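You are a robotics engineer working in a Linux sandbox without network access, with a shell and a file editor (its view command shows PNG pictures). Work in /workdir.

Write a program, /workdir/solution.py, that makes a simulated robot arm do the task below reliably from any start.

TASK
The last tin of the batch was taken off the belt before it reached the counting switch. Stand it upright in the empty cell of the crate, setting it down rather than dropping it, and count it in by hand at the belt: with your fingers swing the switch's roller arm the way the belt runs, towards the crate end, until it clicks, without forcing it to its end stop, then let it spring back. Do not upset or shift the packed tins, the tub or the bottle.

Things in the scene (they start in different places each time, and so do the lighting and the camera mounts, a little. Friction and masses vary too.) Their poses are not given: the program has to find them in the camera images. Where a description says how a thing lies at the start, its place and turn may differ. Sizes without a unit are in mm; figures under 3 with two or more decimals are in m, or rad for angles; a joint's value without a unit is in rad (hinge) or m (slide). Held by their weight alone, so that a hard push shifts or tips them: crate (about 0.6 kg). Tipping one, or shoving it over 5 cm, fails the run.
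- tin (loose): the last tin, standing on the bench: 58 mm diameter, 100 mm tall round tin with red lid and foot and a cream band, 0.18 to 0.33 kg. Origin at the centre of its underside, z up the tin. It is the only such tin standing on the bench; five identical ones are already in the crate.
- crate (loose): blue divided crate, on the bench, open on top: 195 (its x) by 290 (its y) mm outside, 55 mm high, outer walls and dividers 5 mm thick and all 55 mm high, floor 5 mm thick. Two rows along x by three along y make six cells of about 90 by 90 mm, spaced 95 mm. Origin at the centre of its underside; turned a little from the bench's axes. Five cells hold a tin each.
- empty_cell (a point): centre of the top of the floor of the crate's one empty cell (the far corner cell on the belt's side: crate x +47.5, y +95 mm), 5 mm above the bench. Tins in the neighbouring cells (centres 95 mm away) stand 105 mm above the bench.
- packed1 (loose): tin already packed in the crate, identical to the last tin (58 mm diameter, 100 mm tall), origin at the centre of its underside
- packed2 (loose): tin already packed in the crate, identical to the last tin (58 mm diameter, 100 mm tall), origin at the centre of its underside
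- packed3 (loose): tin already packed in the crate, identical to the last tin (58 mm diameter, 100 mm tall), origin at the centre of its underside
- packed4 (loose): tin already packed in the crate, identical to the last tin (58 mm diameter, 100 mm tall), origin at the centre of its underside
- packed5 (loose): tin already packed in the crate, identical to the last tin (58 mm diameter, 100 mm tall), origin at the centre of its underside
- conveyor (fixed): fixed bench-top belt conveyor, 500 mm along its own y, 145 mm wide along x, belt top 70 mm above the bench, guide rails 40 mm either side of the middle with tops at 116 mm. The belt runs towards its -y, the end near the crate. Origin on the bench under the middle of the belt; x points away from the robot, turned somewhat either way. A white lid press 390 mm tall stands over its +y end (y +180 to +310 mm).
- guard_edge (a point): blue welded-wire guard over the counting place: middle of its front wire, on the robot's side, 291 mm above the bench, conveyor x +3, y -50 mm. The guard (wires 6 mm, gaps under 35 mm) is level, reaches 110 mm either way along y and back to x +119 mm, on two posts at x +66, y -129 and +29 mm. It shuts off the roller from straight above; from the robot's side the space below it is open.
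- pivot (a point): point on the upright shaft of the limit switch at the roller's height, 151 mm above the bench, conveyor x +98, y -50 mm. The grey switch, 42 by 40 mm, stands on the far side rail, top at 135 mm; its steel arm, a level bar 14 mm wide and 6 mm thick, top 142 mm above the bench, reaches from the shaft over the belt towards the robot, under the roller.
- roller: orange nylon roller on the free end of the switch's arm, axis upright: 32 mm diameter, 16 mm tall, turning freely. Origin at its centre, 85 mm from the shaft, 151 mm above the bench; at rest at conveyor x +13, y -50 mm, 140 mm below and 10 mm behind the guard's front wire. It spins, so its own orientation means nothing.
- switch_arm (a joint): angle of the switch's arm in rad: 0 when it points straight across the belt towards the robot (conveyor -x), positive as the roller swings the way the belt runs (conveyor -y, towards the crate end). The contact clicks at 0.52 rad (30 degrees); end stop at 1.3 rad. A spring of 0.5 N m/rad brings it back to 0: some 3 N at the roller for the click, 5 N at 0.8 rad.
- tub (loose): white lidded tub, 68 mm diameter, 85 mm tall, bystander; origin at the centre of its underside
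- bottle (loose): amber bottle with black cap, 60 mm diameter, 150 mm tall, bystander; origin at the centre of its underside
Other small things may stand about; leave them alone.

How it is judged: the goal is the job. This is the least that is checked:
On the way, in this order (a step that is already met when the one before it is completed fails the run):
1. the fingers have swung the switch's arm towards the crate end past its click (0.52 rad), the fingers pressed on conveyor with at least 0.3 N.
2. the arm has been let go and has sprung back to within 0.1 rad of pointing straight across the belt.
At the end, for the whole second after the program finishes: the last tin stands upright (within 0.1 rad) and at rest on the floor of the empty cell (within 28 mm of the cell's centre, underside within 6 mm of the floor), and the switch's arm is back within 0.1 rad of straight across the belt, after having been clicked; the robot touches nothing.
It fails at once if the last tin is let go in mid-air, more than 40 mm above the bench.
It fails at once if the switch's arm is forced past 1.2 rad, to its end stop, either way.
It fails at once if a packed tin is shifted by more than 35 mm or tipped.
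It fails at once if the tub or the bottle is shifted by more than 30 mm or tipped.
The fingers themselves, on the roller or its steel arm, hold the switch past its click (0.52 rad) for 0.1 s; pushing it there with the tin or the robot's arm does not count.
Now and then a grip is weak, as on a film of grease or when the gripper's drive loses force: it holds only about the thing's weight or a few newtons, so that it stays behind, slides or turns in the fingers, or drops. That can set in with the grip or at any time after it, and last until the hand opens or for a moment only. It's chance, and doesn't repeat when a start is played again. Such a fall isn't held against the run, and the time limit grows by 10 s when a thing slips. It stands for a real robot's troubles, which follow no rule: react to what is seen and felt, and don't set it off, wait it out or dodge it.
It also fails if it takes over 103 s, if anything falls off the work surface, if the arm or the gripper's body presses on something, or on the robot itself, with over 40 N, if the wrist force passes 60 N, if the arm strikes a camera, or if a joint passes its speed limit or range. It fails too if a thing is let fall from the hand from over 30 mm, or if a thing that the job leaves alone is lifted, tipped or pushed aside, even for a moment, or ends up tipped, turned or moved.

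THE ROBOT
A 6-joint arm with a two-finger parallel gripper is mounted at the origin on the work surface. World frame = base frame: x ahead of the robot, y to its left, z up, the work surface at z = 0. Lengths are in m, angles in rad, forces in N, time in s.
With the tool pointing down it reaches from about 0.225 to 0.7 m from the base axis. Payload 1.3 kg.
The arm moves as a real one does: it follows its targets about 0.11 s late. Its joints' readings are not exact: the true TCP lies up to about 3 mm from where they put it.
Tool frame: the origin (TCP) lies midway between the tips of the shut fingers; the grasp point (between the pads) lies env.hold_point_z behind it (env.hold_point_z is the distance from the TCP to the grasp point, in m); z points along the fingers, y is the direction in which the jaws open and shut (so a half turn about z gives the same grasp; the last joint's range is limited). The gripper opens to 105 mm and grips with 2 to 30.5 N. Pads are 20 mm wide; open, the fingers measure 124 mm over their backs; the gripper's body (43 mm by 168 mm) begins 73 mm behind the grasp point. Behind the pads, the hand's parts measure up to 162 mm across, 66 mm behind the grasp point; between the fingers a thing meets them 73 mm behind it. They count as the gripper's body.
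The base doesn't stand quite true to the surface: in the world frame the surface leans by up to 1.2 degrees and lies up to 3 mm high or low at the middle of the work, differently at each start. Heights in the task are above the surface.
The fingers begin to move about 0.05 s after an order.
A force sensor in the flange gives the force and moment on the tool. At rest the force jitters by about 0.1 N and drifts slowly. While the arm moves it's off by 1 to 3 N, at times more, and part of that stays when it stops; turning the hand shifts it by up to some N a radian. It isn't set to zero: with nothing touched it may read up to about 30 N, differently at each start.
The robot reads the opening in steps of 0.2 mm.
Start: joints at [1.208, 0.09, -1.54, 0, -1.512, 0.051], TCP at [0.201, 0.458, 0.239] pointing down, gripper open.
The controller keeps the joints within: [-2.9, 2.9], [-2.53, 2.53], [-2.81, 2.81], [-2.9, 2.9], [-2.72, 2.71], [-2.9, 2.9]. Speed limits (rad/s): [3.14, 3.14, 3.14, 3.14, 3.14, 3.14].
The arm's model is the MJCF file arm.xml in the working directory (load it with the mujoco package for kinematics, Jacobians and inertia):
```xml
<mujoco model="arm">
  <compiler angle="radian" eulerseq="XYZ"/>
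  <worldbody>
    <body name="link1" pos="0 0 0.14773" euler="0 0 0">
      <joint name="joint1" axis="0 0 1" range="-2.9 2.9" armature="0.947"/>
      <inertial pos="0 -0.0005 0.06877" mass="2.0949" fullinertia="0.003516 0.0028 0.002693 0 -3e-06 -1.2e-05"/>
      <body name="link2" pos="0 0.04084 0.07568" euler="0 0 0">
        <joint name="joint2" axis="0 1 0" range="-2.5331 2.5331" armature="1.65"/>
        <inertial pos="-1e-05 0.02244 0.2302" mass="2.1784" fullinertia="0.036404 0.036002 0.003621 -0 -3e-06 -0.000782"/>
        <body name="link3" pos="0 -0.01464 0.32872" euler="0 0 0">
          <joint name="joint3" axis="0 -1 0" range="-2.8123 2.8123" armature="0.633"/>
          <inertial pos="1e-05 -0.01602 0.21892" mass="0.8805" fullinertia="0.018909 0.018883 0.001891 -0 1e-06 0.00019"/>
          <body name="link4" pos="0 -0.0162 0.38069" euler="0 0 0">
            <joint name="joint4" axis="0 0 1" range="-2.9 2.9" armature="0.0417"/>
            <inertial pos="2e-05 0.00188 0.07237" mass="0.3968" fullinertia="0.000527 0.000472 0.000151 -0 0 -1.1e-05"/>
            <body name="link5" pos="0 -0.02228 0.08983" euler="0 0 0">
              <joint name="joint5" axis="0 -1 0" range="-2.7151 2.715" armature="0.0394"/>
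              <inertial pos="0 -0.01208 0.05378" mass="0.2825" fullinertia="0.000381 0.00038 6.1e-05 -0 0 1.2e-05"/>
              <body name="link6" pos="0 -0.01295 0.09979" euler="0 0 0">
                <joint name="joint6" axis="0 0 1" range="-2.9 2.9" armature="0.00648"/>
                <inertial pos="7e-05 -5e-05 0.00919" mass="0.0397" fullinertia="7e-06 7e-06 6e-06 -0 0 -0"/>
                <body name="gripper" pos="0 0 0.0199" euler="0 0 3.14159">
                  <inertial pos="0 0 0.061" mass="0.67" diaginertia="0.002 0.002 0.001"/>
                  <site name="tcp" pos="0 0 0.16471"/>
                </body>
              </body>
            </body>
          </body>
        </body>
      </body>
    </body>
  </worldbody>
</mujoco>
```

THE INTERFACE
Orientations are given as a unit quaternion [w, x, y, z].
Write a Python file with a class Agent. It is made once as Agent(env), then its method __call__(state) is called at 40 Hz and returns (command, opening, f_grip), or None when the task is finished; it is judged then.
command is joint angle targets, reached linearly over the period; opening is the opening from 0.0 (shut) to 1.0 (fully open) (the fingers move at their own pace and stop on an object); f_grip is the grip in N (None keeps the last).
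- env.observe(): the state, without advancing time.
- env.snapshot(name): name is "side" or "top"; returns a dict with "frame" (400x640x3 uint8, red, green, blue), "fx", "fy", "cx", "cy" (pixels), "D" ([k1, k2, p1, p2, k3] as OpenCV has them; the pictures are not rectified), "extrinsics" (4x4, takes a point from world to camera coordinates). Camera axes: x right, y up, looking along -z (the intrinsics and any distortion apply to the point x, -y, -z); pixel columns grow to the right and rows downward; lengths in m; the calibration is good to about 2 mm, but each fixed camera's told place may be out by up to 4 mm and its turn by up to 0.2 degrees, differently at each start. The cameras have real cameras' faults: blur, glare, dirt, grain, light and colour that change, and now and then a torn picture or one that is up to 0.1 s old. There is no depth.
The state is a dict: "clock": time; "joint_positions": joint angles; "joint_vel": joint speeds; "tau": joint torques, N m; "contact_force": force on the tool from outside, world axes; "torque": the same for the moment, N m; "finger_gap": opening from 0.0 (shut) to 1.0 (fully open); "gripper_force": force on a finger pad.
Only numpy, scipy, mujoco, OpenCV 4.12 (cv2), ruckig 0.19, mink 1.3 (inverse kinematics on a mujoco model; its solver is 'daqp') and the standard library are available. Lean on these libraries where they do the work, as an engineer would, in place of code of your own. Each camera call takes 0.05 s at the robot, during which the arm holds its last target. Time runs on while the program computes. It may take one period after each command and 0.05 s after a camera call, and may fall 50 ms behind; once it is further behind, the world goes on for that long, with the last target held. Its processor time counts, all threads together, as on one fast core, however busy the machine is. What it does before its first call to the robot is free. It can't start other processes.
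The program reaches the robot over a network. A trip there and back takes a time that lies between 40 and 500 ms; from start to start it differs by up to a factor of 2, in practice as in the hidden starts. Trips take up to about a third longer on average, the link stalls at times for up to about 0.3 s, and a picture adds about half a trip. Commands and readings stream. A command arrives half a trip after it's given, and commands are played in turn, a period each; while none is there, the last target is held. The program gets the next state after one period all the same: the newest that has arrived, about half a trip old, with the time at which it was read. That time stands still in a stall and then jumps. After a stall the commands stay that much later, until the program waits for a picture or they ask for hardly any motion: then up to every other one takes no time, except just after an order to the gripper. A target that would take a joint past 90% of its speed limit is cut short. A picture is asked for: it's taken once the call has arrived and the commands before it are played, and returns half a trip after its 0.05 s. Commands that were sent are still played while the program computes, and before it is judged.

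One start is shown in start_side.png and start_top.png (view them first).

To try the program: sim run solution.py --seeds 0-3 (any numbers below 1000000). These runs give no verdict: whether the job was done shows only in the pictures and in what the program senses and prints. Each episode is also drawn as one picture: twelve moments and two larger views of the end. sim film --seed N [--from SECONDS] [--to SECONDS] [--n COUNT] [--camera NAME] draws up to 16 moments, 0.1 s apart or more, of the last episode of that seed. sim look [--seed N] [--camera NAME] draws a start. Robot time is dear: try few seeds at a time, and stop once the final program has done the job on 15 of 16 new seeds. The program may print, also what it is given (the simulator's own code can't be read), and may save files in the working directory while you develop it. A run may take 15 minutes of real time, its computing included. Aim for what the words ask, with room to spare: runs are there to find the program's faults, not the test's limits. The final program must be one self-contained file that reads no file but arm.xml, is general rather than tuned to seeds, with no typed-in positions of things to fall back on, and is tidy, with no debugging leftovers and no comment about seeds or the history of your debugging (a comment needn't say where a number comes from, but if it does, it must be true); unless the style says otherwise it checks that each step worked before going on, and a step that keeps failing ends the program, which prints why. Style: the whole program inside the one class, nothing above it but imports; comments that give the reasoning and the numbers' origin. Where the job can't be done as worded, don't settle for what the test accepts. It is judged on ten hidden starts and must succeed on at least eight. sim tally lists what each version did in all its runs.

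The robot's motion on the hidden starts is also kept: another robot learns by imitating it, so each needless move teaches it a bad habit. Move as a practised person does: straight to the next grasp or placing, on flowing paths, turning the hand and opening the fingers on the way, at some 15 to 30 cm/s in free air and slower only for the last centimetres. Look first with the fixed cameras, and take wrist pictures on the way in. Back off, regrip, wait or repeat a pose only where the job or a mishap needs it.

View /workdir/start_side.png

View /workdir/start_top.png

```bash
cd /workdir; ls -la; cat arm.xml | head -5; sim --help; sim run --help; sim look --help; sim film --help; nproc; python -V
```

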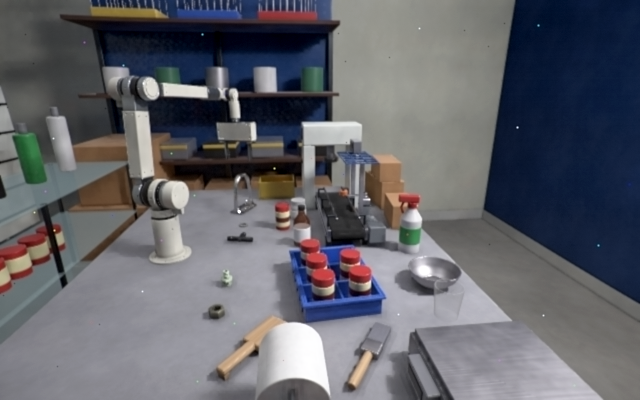

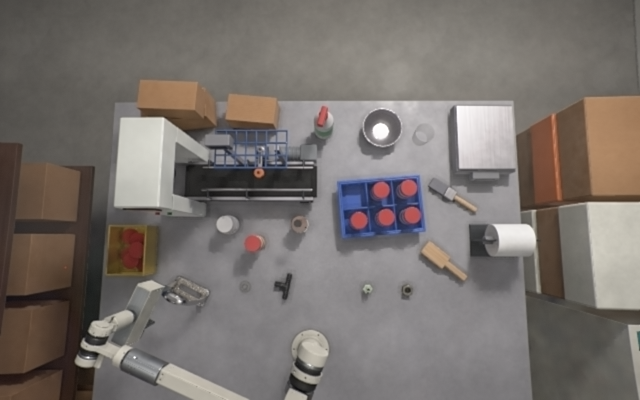

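```text
total 560
drwxr-xr-x  3 agent agent   4096 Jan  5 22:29 .
drwxr-xr-x 23 root  root    4096 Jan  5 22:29 ..
-rw-r--r--  1 agent agent   2062 Jan  1  1970 arm.xml
drwxr-xr-x  2 agent agent   4096 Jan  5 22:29 pics
-rw-r--r--  1 agent agent 297958 Jan  1  1970 start_side.png
-rw-r--r--  1 agent agent 254891 Jan  1  1970 start_top.png
<mujoco model="arm">
  <compiler angle="radian" eulerseq="XYZ"/>
  <worldbody>
    <body name="link1" pos="0 0 0.14773" euler="0 0 0">
      <joint name="joint1" axis="0 0 1" range="-2.9 2.9" armature="0.947"/>
usage: sim [-h] {run,look,film,tally} ...

positional arguments:
  {run,look,film,tally}

options:
  -h, --help            show this help message and exit
usage: sim run [-h] [--seeds SEEDS] [--film] program

positional arguments:
  program

options:
  -h, --help     show this help message and exit
  --seeds SEEDS
  --film
usage: sim look [-h] [--seed SEED] [--camera CAMERA]

options:
  -h, --help       show this help message and exit
  --seed SEED
  --camera CAMERA
usage: sim film [-h] [--seed SEED] [--from START] [--to STOP] [--n N]
                [--camera CAMERA]

options:
  -h, --help       show this help message and exit
  --seed SEED
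  --from START
  --to STOP
  --n N
  --camera CAMERA
4
Python 3.13.15
```

```bash
cd /workdir; mkdir -p data; cat > grab.py <<'E'
import numpy as np, pickle, os, time
class Agent:
    def __init__(s, env):
        s.env=env
    def __call__(s, st):
        e=s.env
        d={'st':st,'hold':e.hold_point_z,'top':[], 'side':[]}
        for i in range(3):
            for n in('top','side'):
                d[n].append(e.snapshot(n)); print(n, e.observe()['clock'])
        k=d['top'][0]['extrinsics']
        name='data/%d.pkl'%time.time_ns()
        pickle.dump(d,open(name,'wb'))
        print(name, st, e.hold_point_z, [a for a in dir(e) if a[0]!='_'])
        for n in('top','side'): print({k:v for k,v in d[n][0].items() if k!='frame'})
        return None
E
time sim run grab.py --seeds 0; ls data pics; sim look --seed 1
```

```text
seed 0: ran (4.21 s)
  peaks (forces smoothed over 0.04 s; joint_speed as a share of its limit): {'wrist_N': 0.02, 'joint_speed': 0.0}
  printed:
    top 0.3333
    side 0.8333
    top 1.3
    side 1.825
    top 2.325
    side 2.725
    data/1799188207638095195.pkl {'clock': 0.0, 'joint_positions': array([ 1.20748680e+00,  9.09329485e-02, -1.54184931e+00,  1.25448553e-04,
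           -1.51149701e+00,  5.04587434e-02]), 'joint_vel': array([ 1.15851862e-03, -1.00613218e-03, -1.73535496e-03, -6.11814601e-04,
           -3.04992017e-03,  5.21165752e-05]), 'tau': array([-2.76933342e-02, -1.18089625e+01,  8.23336271e+00, -3.45226444e-01,
           -1.03979958e-02,  1.49179702e-03]), 'contact_force': array([  3.69518623,   6.61181824, -11.04351668]), 'torque': array([ 0.15700582, -0.20764438, -0.07096551]), 'gripper_force': 0.0, 'finger_gap': 1.0007138777841234} 0.0115 ['Unreachable', 'hold_point_z', 'observe', 'snapshot']
    {'fx': 352.73333333333335, 'fy': 352.73333333333335, 'cx': 319.5, 'cy': 199.5, 'D': array([-0.05,  0.06,  0.  ,  0.  ,  0.  ]), 'extrinsics': array([[-0.00591531, -0.99994228, -0.00896968, -0.06066382],
           [ 0.992639  , -0.0069567 ,  0.12091083, -0.55151687],
           [-0.12096625, -0.00818843,  0.99262285, -1.2589722 ],
           [ 0.        ,  0.        ,  0.        ,  1.        ]])}
    {'fx': 352.73333333333335, 'fy': 352.73333333333335, 'cx': 319.5, 'cy': 199.5, 'D': array([-0.05,  0.06,  0.  ,  0.  ,  0.  ]), 'extrinsics': array([[ 0.99161477, -0.1289373 ,  0.00867908, -0.54271745],
           [ 0.02945124,  0.29087131,  0.95630879, -0.17363345],
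           [-0.12582837, -0.94803431,  0.29222965, -1.18985887],
           [ 0.        ,  0.        ,  0.        ,  1.        ]])}
1 run
data:
1799188207638095195.pkl

pics:
picture: /workdir/pics/look_1.png

real	0m5.713s
user	0m0.034s
sys	0m0.000s
```

```bash
cd /workdir; sed -i 's/range(3)/range(2)/; /print(name, st/d; /for n in(.top.,.side.): print/d; s/; print(n, e.observe.*//' grab.py; sed -i 's/        return None/        print(name); return None/' grab.py; mv data/*.pkl data/s0.pkl; sim run grab.py --seeds 1-11 > out.txt; python - <<'E'
import re,os
t=open('out.txt').read()
for s,n in re.findall(r'seed (\d+):.*?(data/\d+\.pkl)',t,re.S): os.rename(n,'data/s%s.pkl'%s)
import pickle,cv2,numpy as np
for cam in('top','side'):
    ims=[pickle.load(open('data/s%d.pkl'%i,'rb'))[cam][0]['frame'][:,:,::-1] for i in range(12)]
    cv2.imwrite('m_%s.png'%cam,np.vstack([np.hstack(ims[i:i+3]) for i in range(0,12,3)]))
E
grep seed out.txt; ls pics
```

View /workdir/m_top.png

View /workdir/m_side.png

View /workdir/pics/look_1.png

```text
seed 1: ran (4.08 s)
seed 2: ran (3.68 s)
seed 3: ran (4.08 s)
seed 4: ran (3.53 s)
seed 5: ran (3.78 s)
seed 6: ran (3.49 s)
seed 7: ran (3.5 s)
seed 8: ran (4.09 s)
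seed 9: ran (3.32 s)
seed 10: ran (4.26 s)
seed 11: ran (3.57 s)
look_1.png
```

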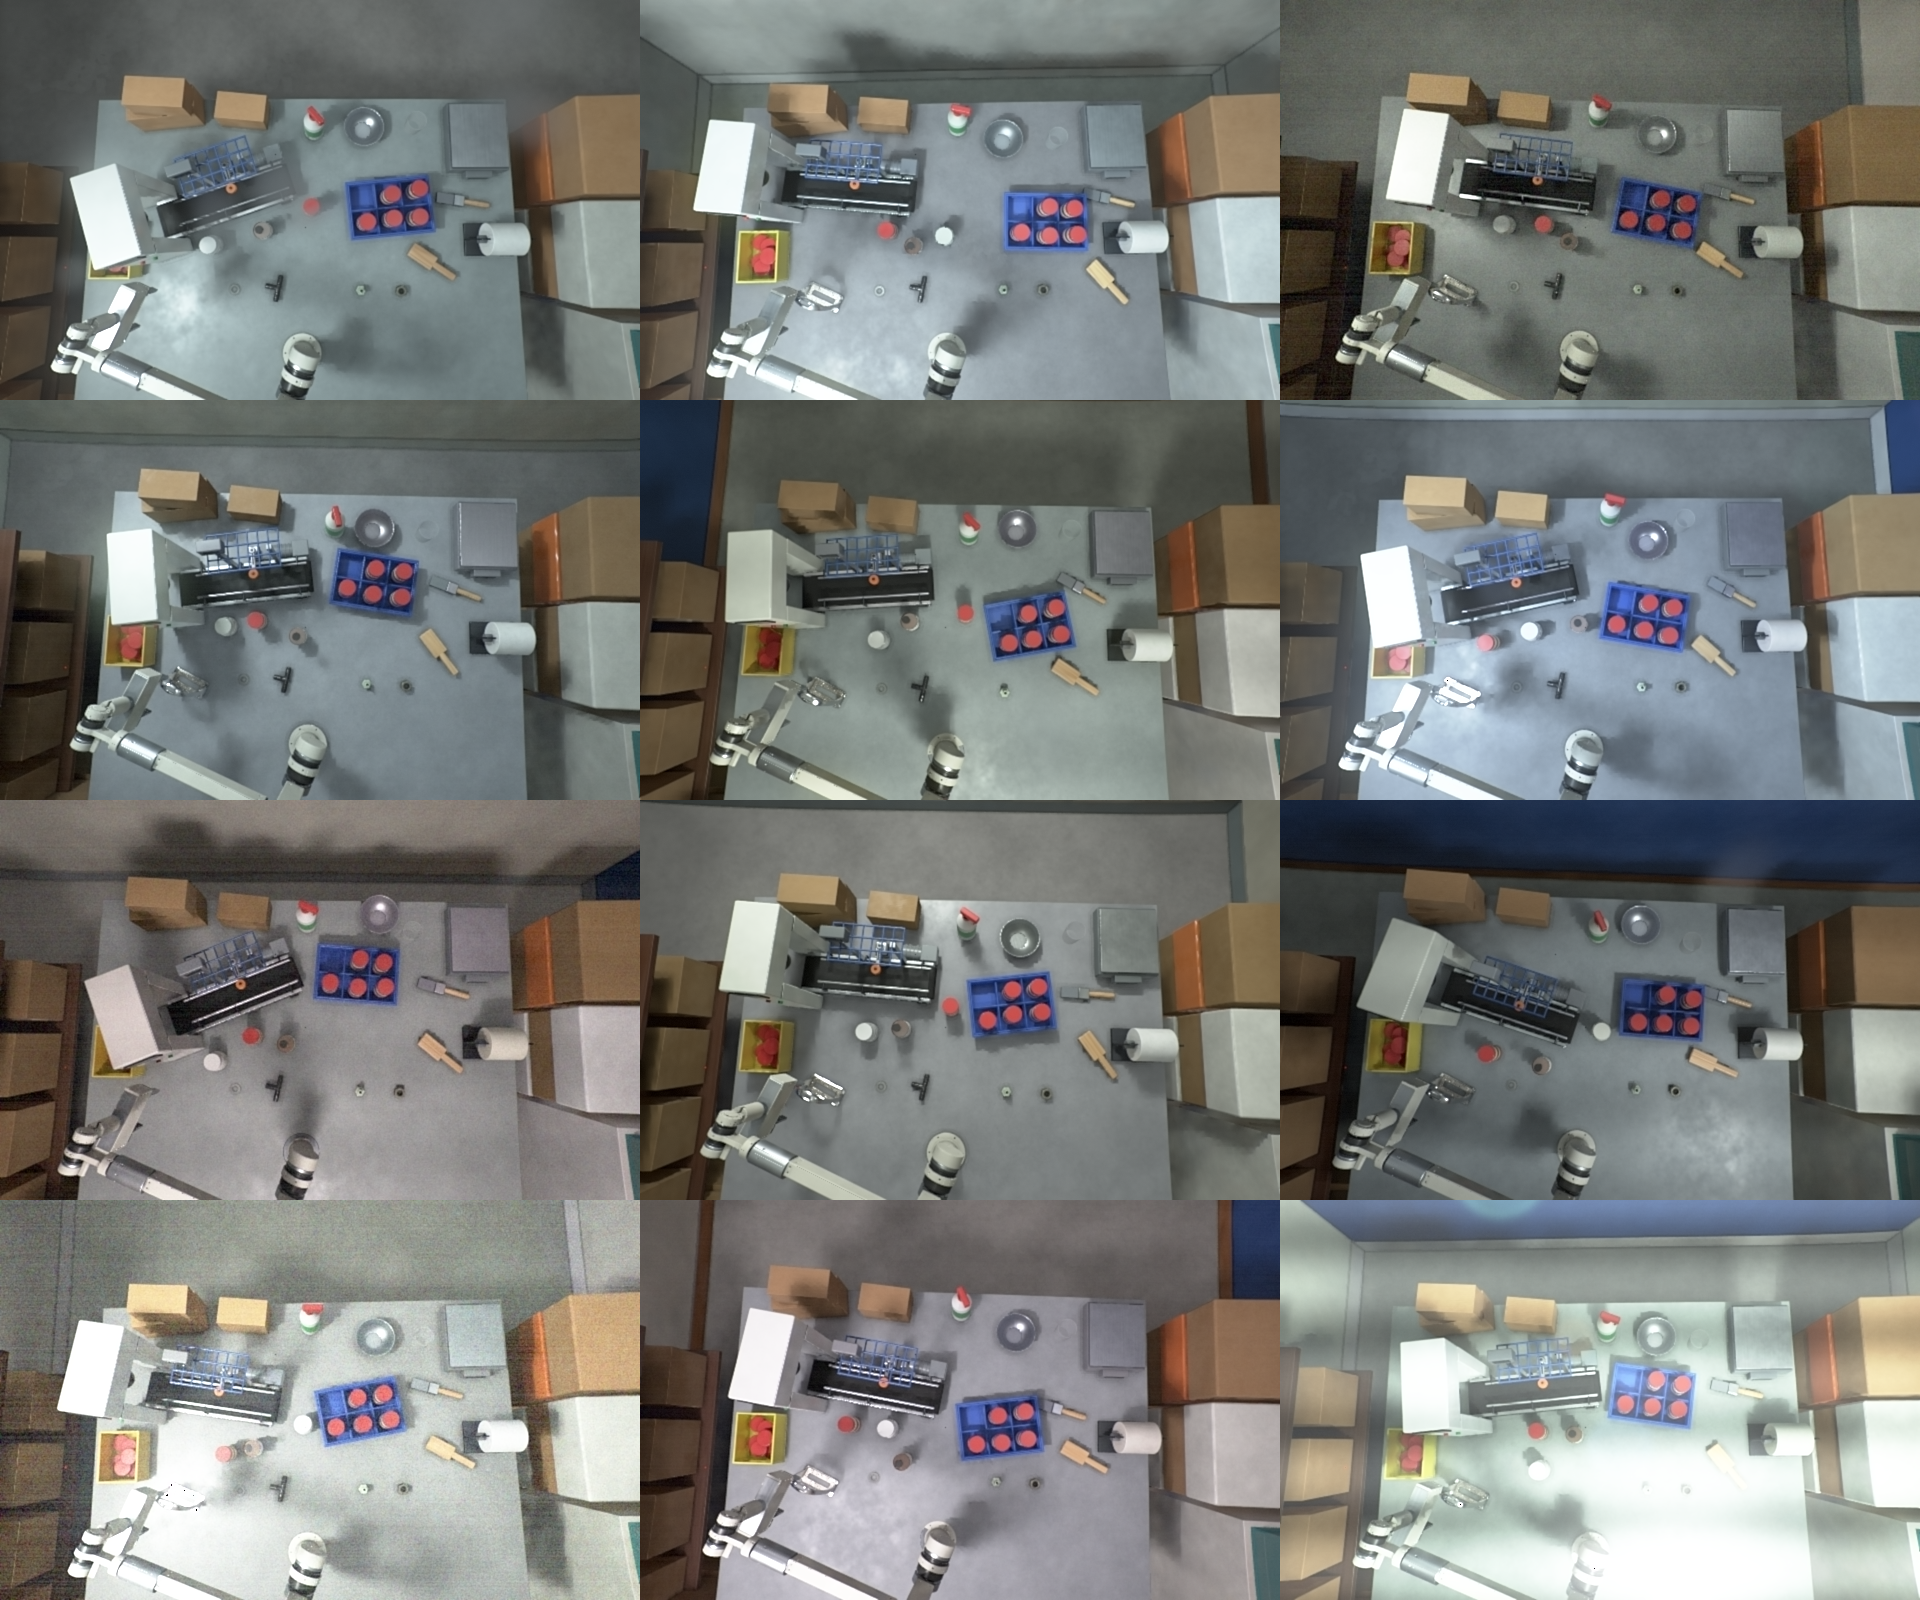

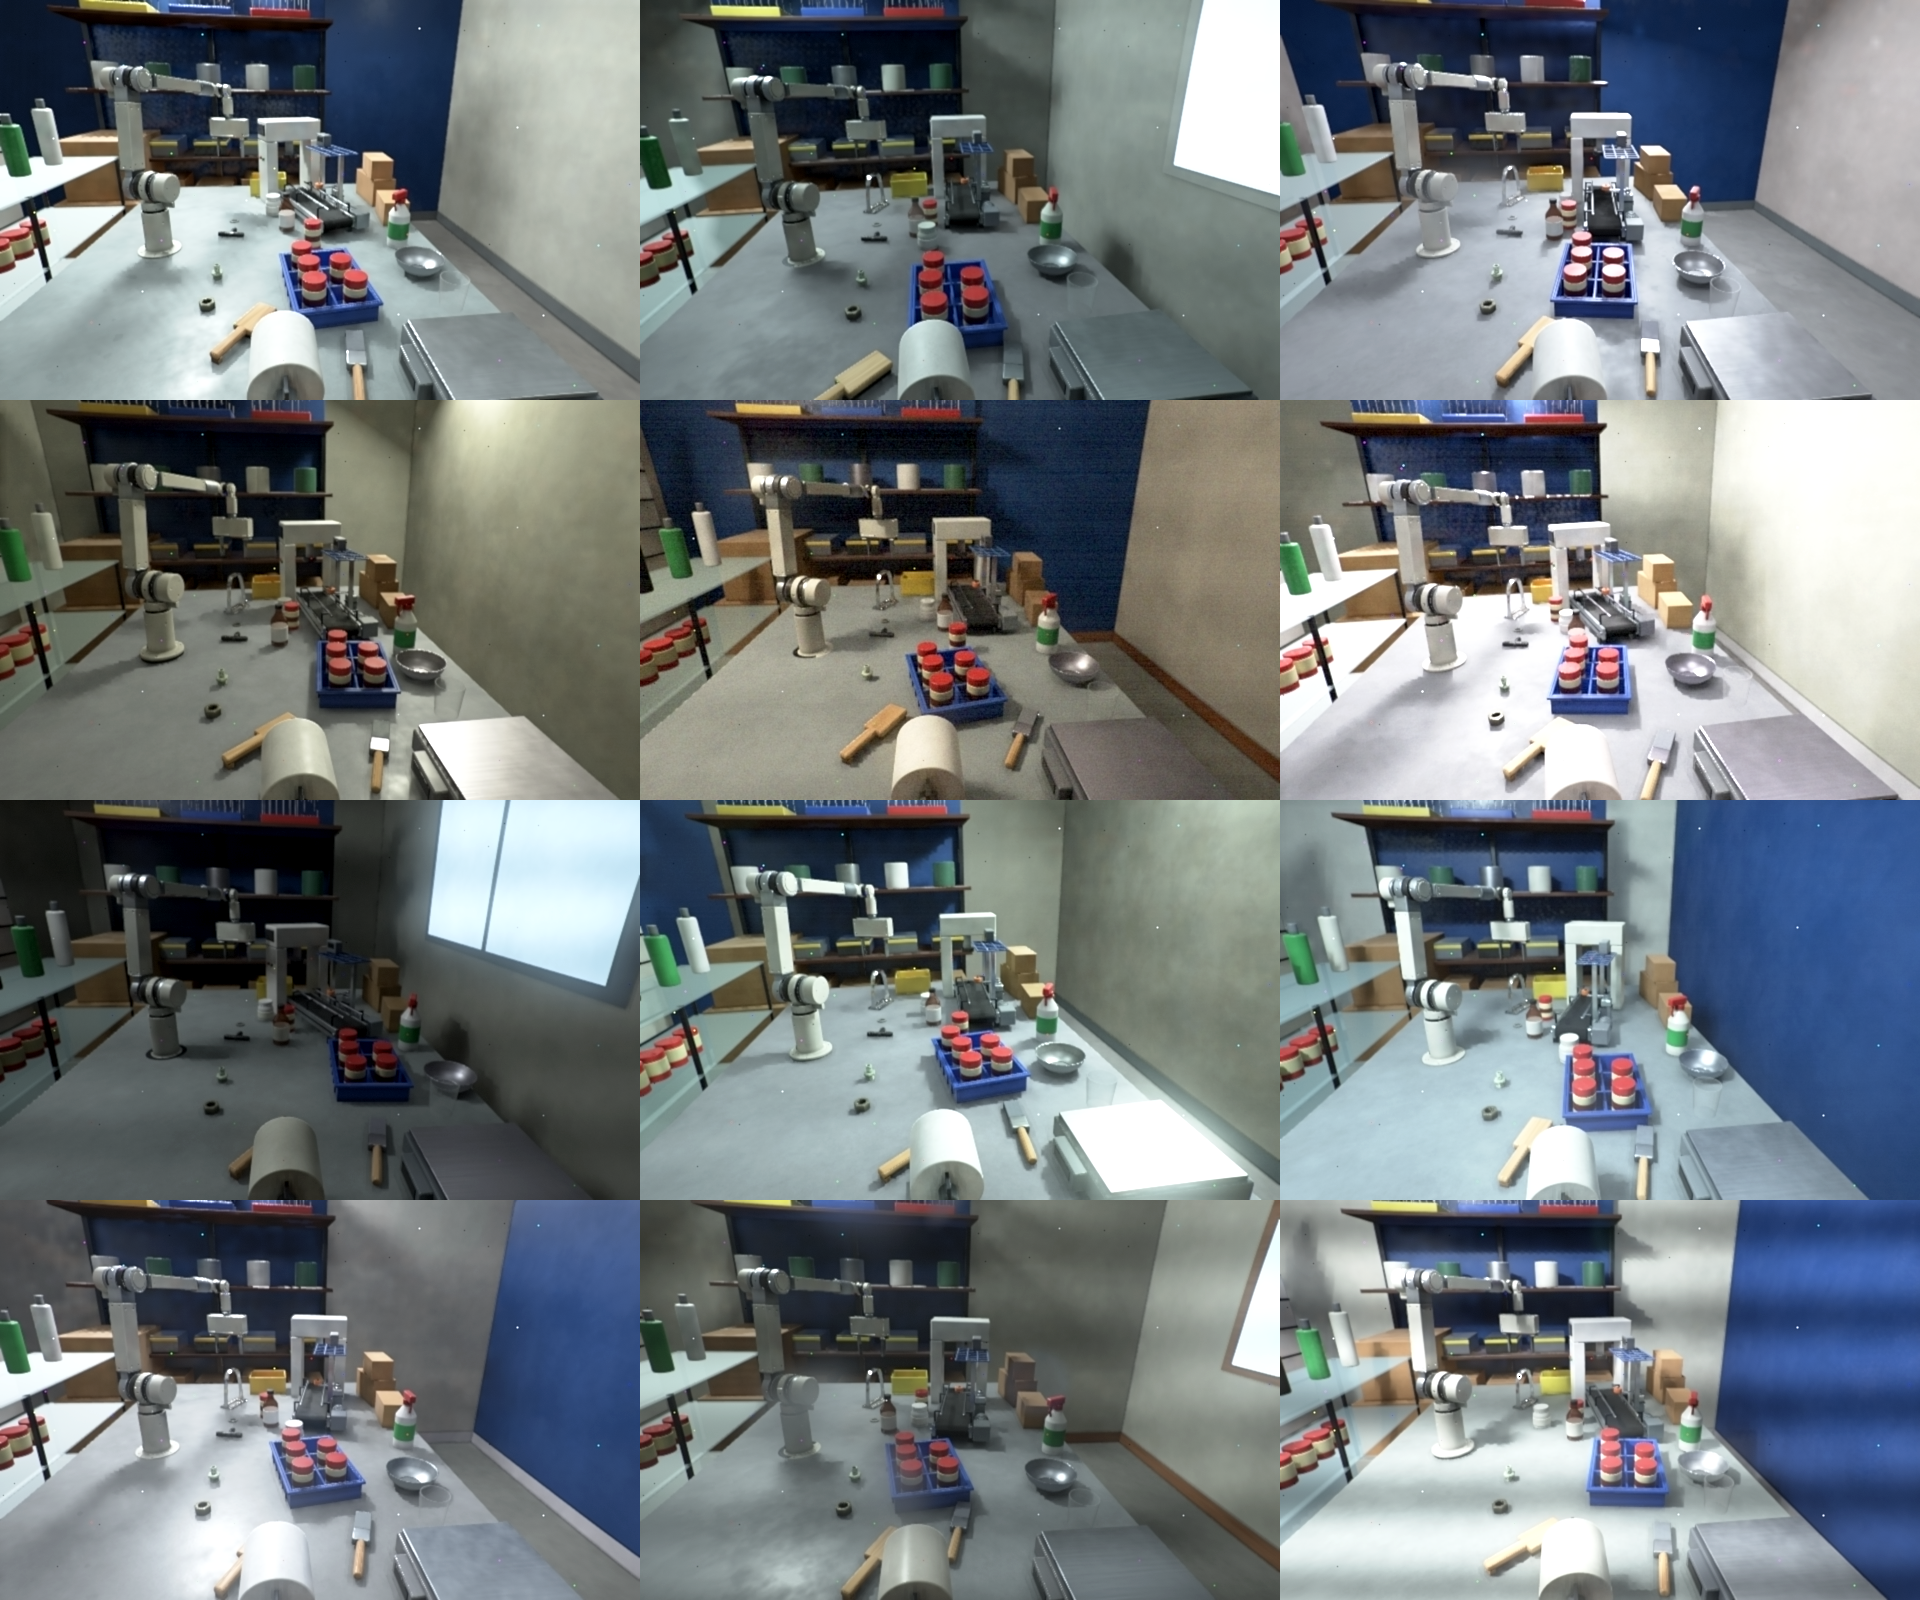

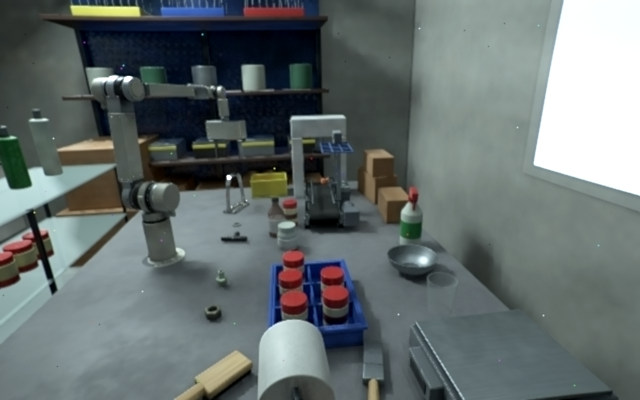

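```bash
cd /workdir; cat > util.py <<'E'
import numpy as np, cv2, pickle
def load(i): return pickle.load(open('data/s%d.pkl'%i,'rb'))
def proj(s,P):
    P=np.asarray(P,float); E=s['extrinsics']; c=P@E[:3,:3].T+E[:3,3]
    x=c[...,0]/-c[...,2]; y=c[...,1]/c[...,2]; r=x*x+y*y; D=s['D']; k=1+D[0]*r+D[1]*r*r
    return np.stack([s['fx']*x*k+s['cx'],s['fy']*y*k+s['cy']],-1)
def plan(s,z,x0=.15,x1=.8,y0=-.5,y1=.55,res=.001):
    X,Y=np.meshgrid(np.arange(x1,x0,-res),np.arange(y1,y0,-res),indexing='ij')
    uv=proj(s,np.stack([X,Y,X*0+z],-1)).astype('f4')
    return cv2.remap(s['frame'],uv[...,0],uv[...,1],cv2.INTER_CUBIC)[:,:,::-1].copy()
E
python - <<'E'
from util import *
ims=[]
for i in range(12):
    d=load(i); 
    print(i,[np.linalg.inv(d[c][0]['extrinsics'])[:3,3].round(3) for c in('top','side')])
    im=plan(d['top'][0],.1)
    for x in range(0,650,100): im[x,::4]=(0,255,255)
    for y in range(50,1050,100): im[::4,y]=(0,255,255)
    ims.append(im)
for k in(0,1): cv2.imwrite('p%d.png'%k,np.vstack([np.hstack(ims[i:i+2]) for i in range(6*k,6*k+6,2)]))
d=load(9)
a=cv2.resize(d['side'][0]['frame'][50:250,180:380,::-1],None,fx=5,fy=5,interpolation=cv2.INTER_CUBIC)
d=load(7)
b=cv2.resize(d['side'][0]['frame'][50:250,180:380,::-1],None,fx=5,fy=5,interpolation=cv2.INTER_CUBIC)
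cv2.imwrite('z.png',np.hstack([a,b]))
E
```

View /workdir/p0.png

View /workdir/p1.png

View /workdir/z.png

```text
0 [array([ 0.395, -0.075,  1.316]), array([ 0.394, -1.147,  0.518])]
1 [array([ 0.401, -0.049,  1.338]), array([ 0.402, -1.127,  0.545])]
2 [array([ 0.384, -0.051,  1.338]), array([ 0.387, -1.132,  0.547])]
3 [array([ 0.376, -0.057,  1.335]), array([ 0.363, -1.123,  0.516])]
4 [array([ 0.396, -0.058,  1.345]), array([ 0.415, -1.152,  0.565])]
5 [array([ 0.389, -0.061,  1.327]), array([ 0.377, -1.139,  0.527])]
6 [array([ 0.435, -0.069,  1.332]), array([ 0.402, -1.145,  0.54 ])]
7 [array([ 0.364, -0.08 ,  1.319]), array([ 0.37 , -1.156,  0.529])]
8 [array([ 0.42 , -0.038,  1.331]), array([ 0.412, -1.138,  0.567])]
9 [array([ 0.405, -0.042,  1.341]), array([ 0.414, -1.122,  0.56 ])]
10 [array([ 0.433, -0.068,  1.349]), array([ 0.418, -1.129,  0.56 ])]
11 [array([ 0.376, -0.049,  1.342]), array([ 0.395, -1.14 ,  0.572])]
```

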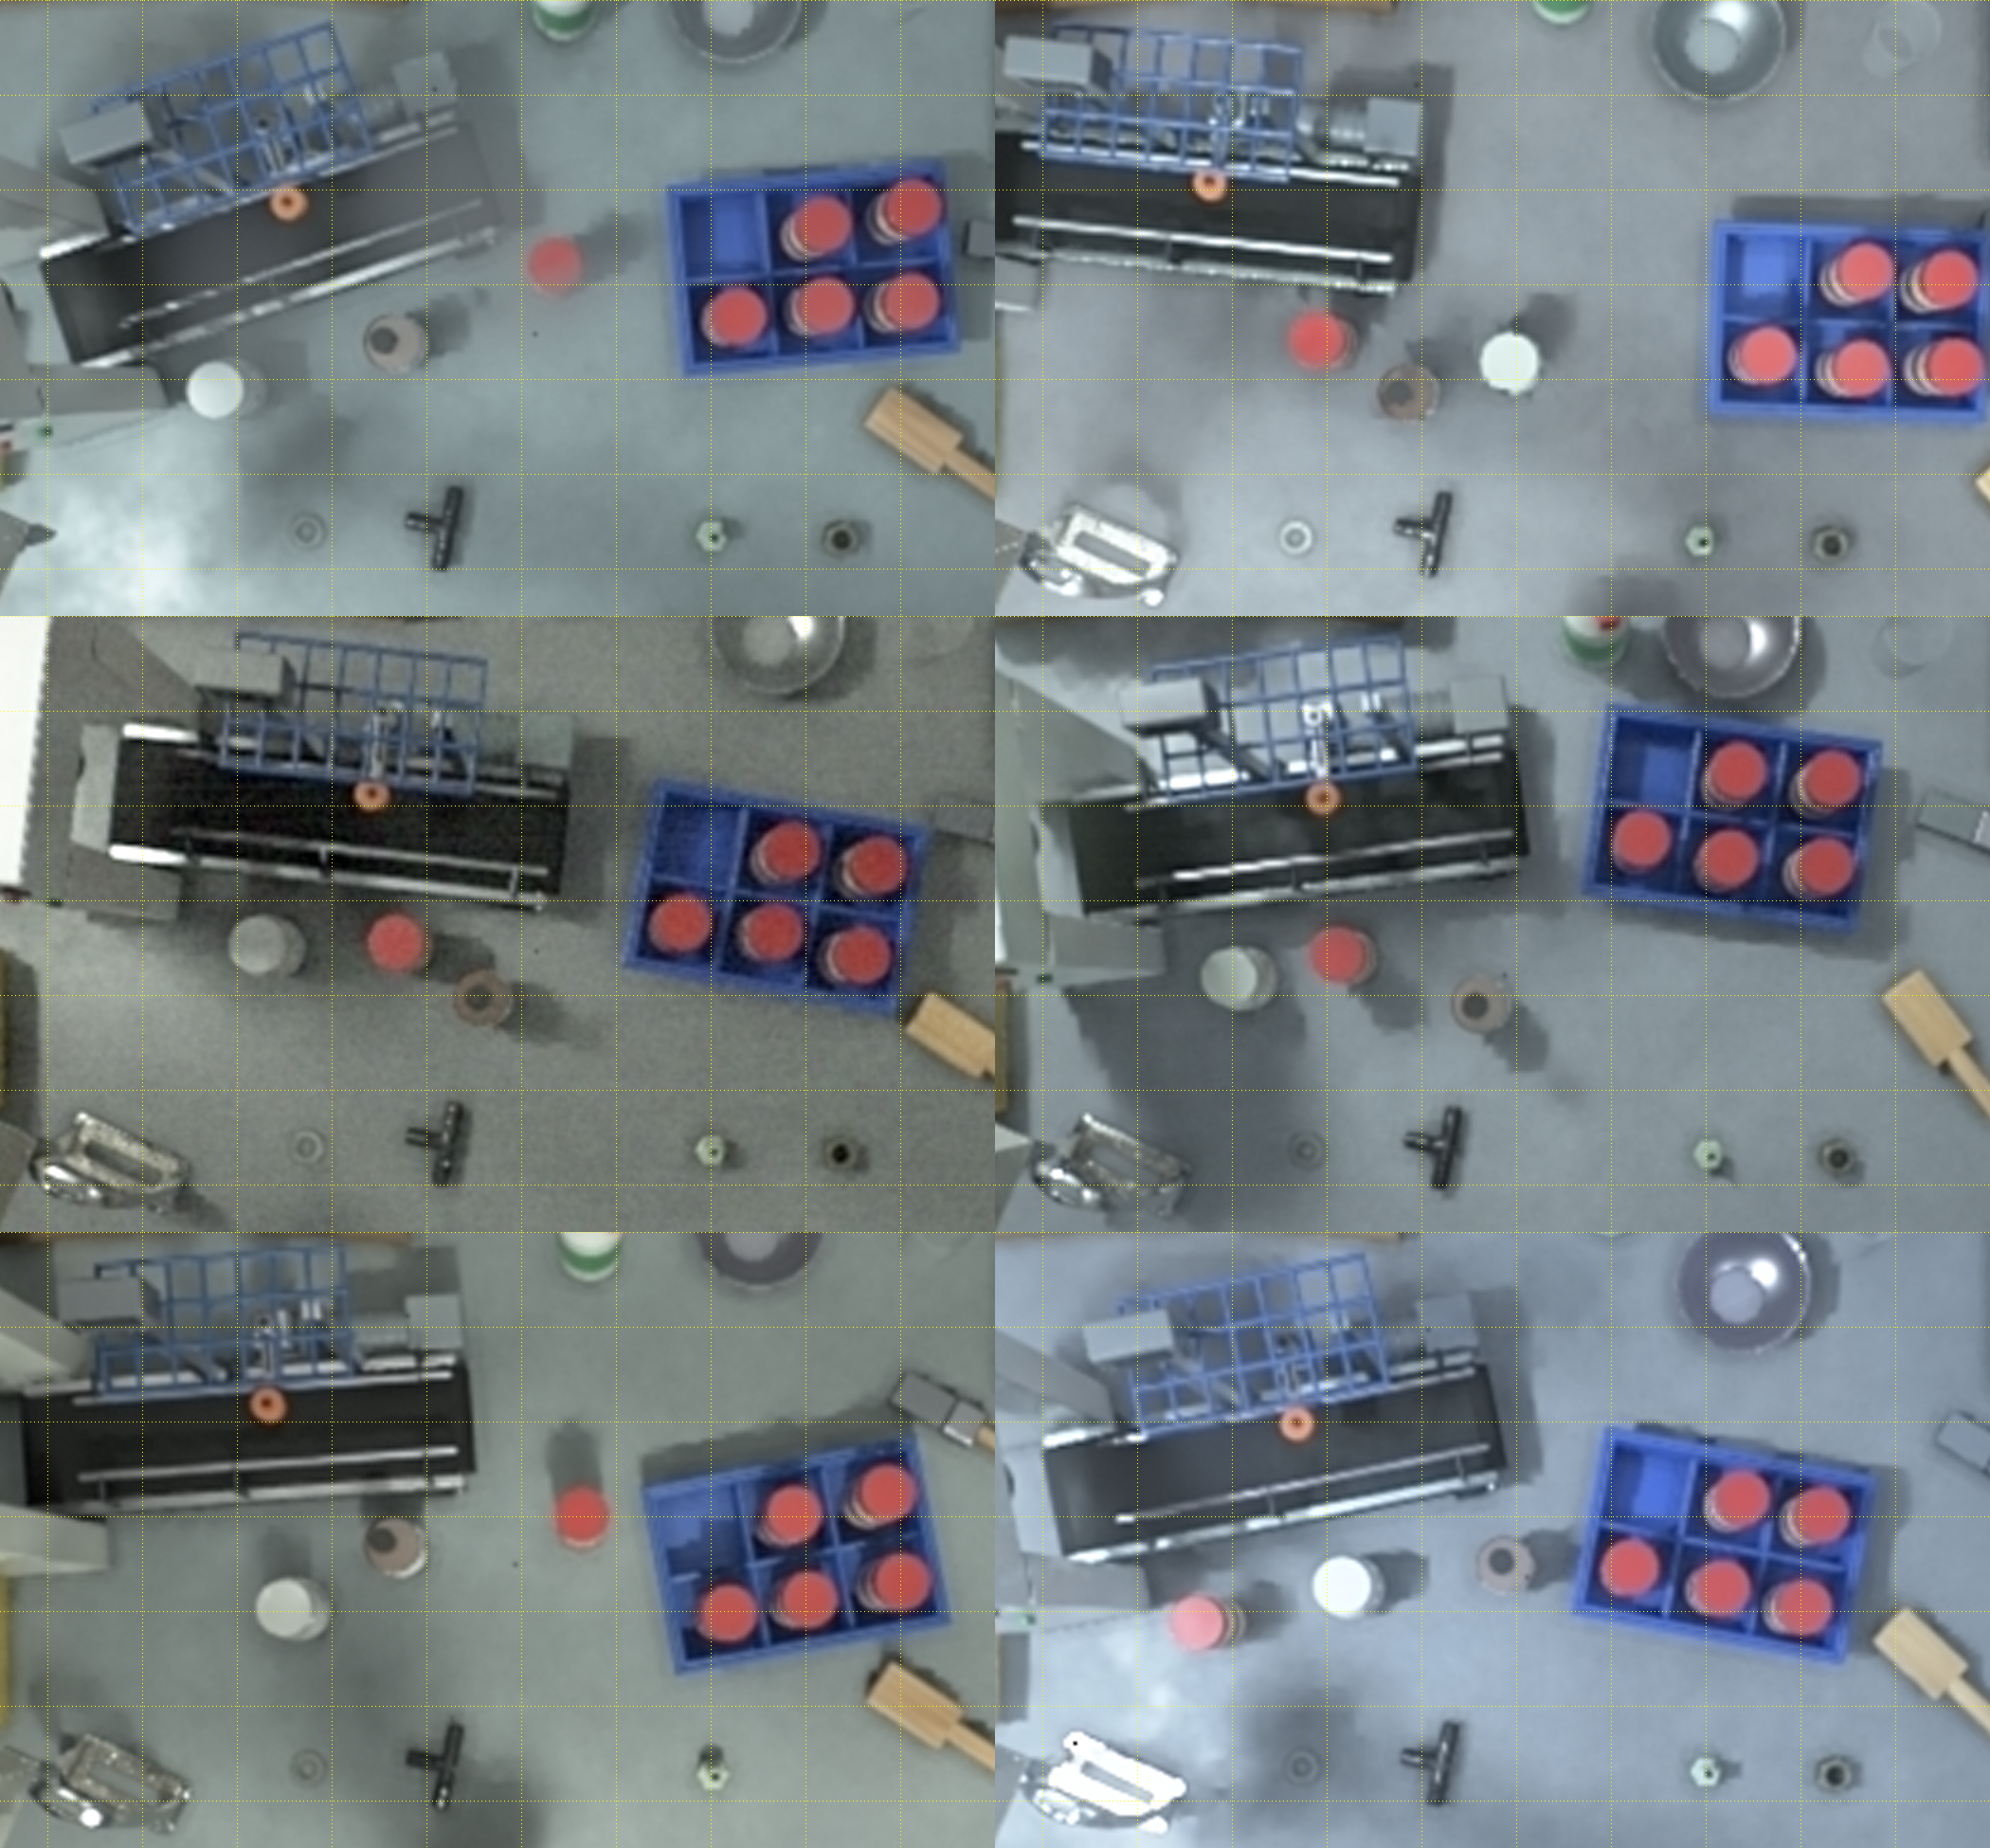

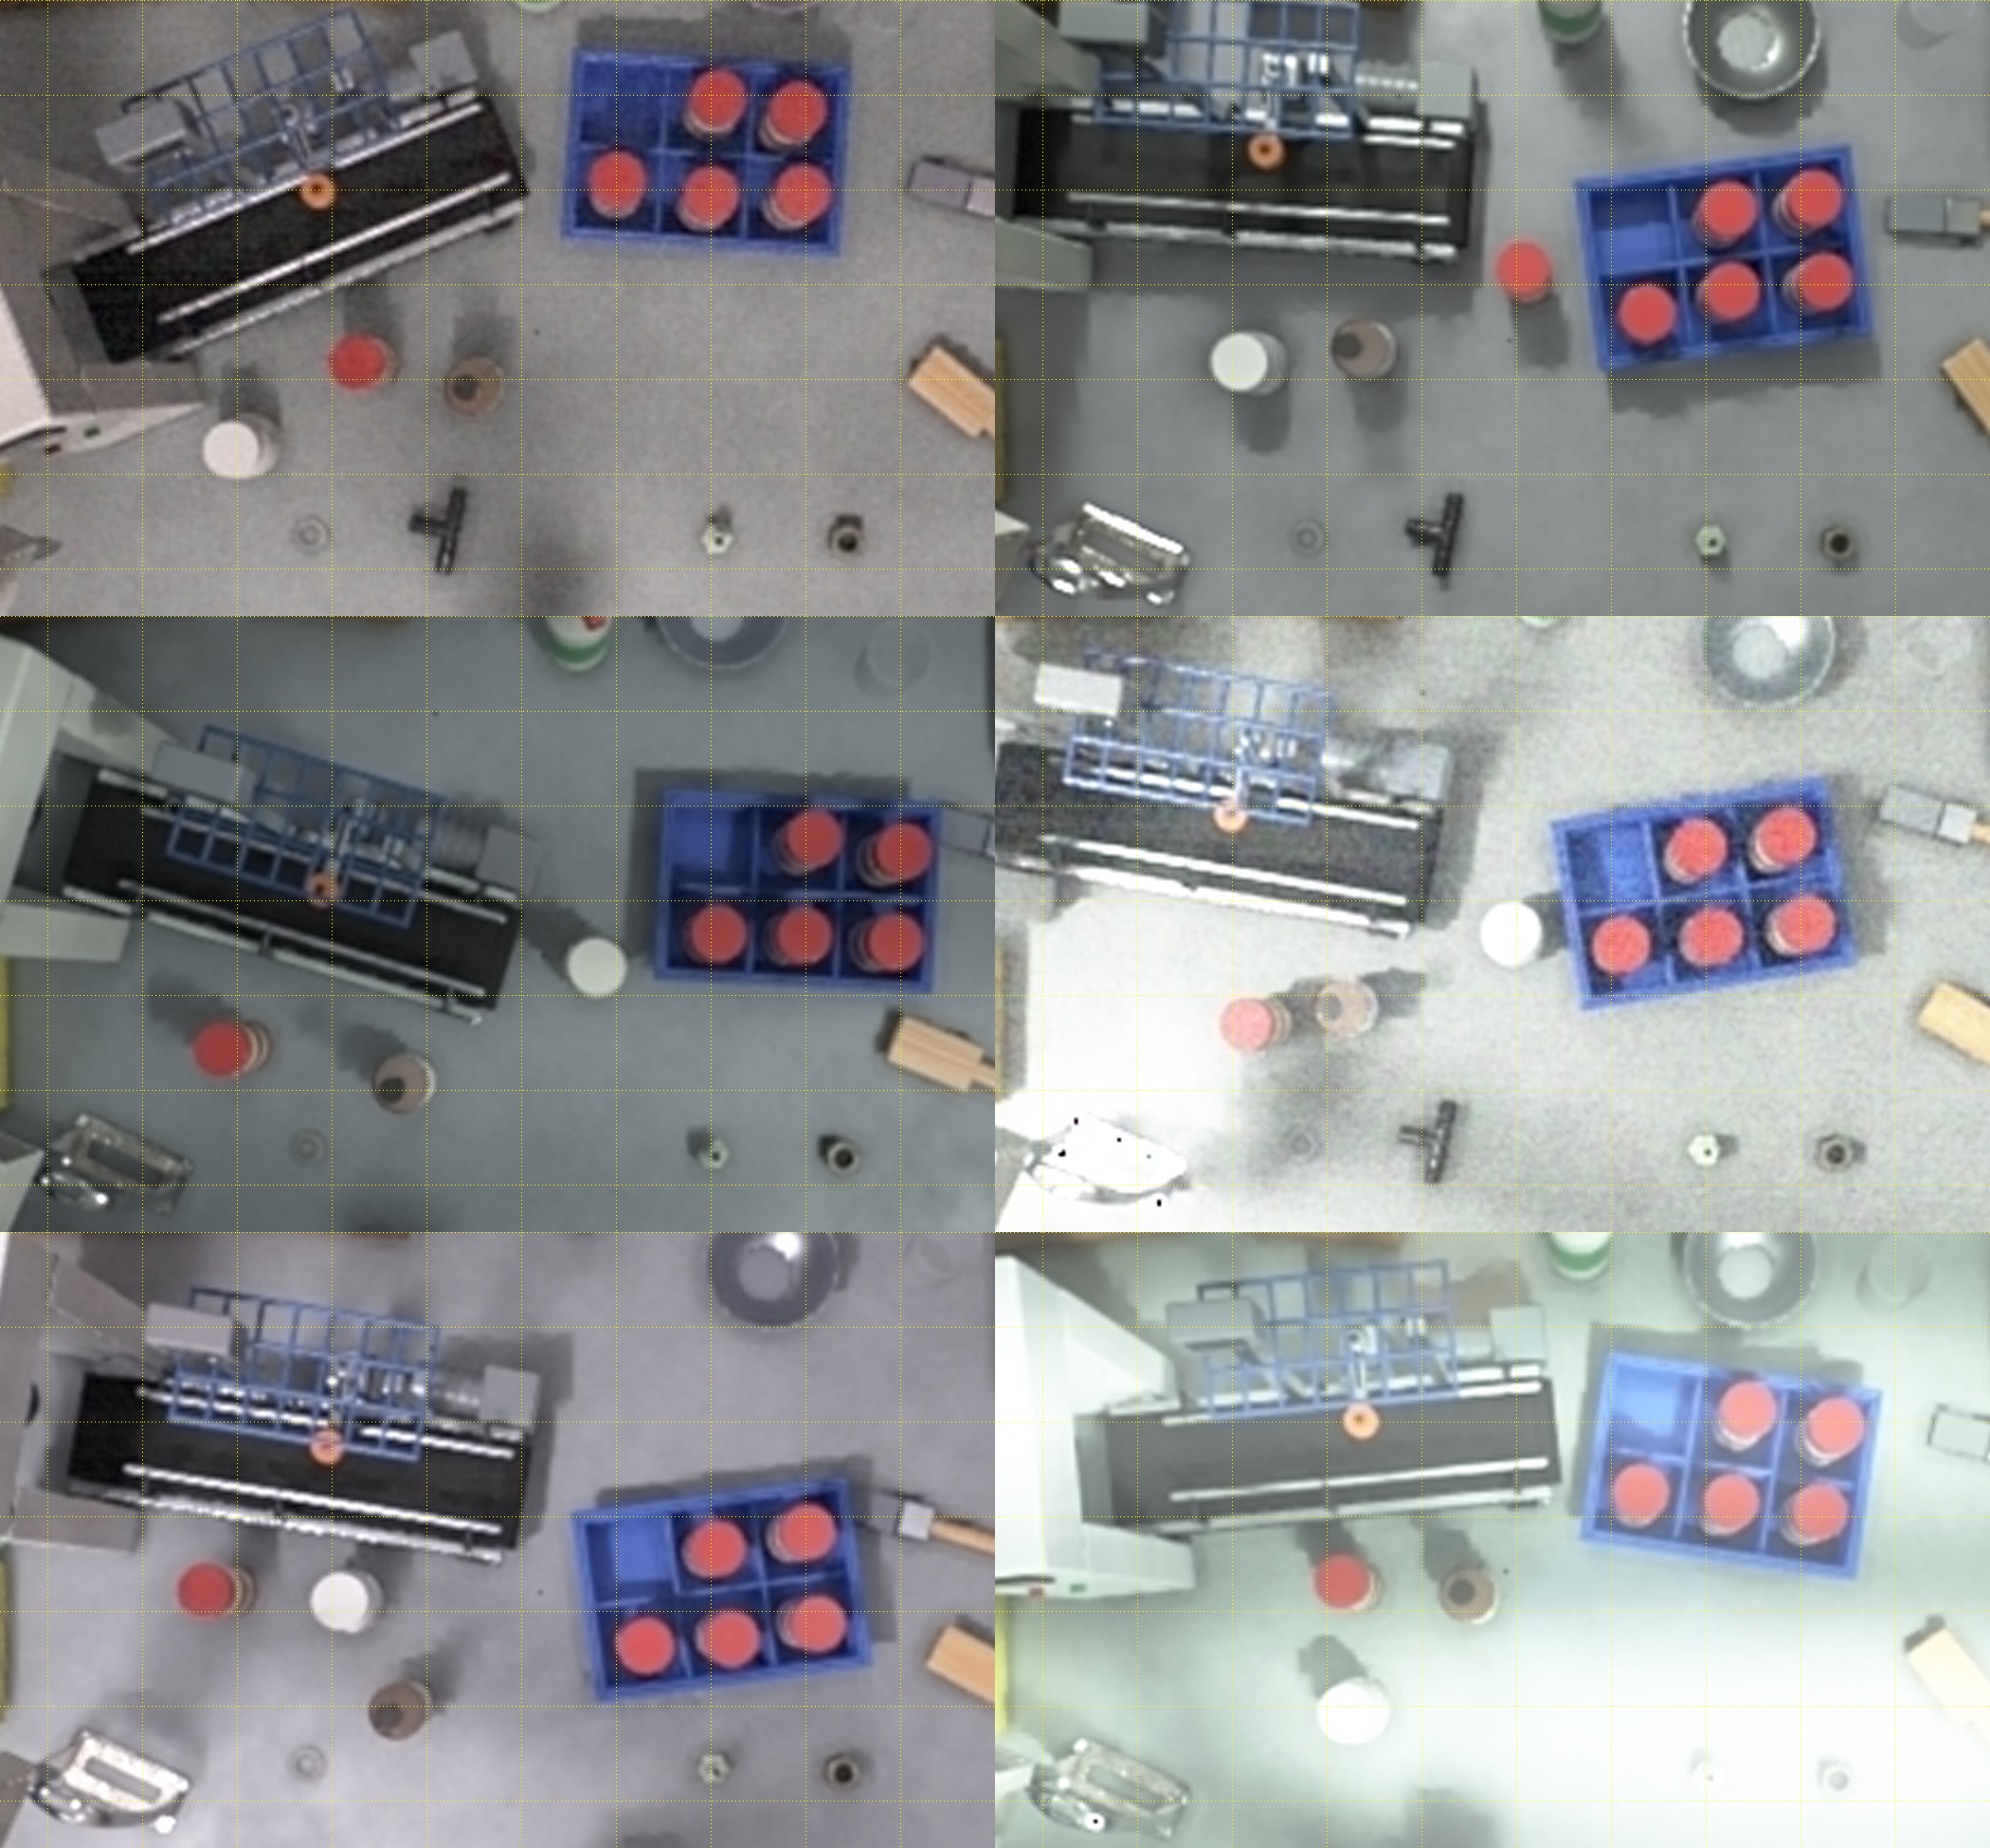

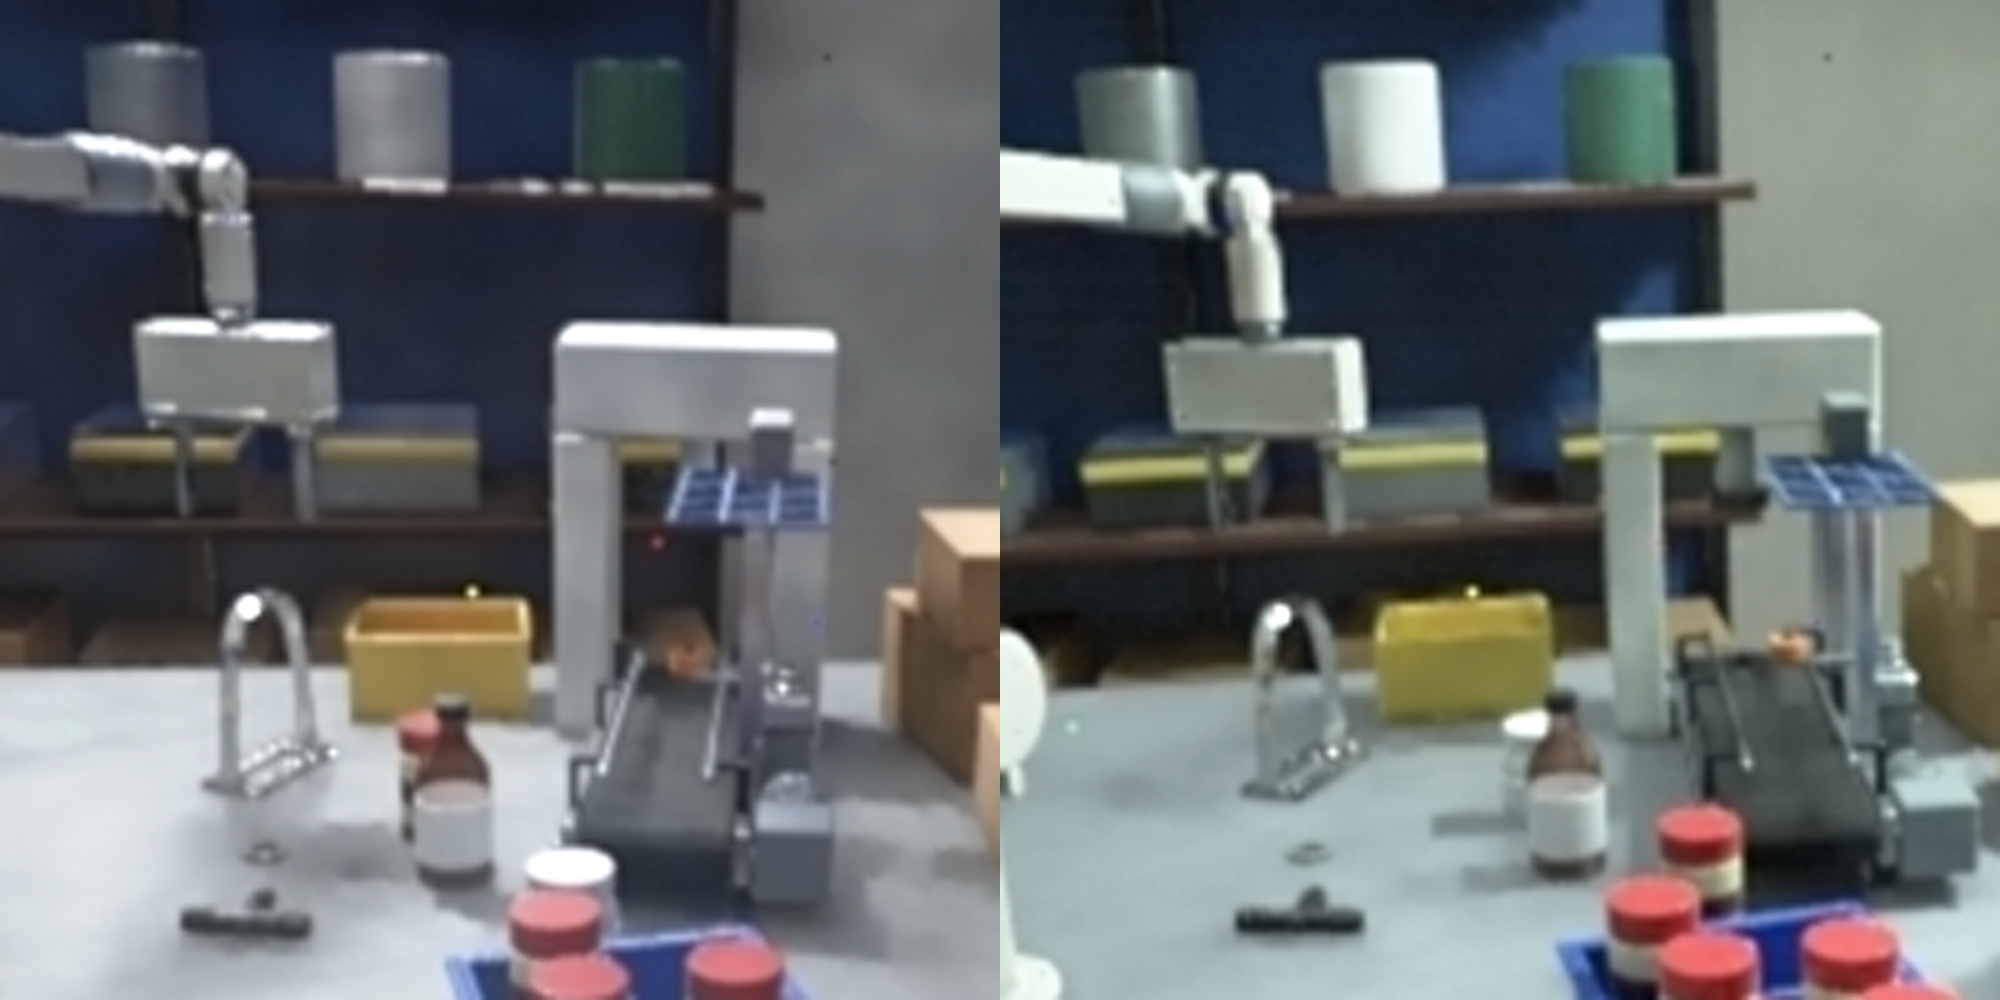

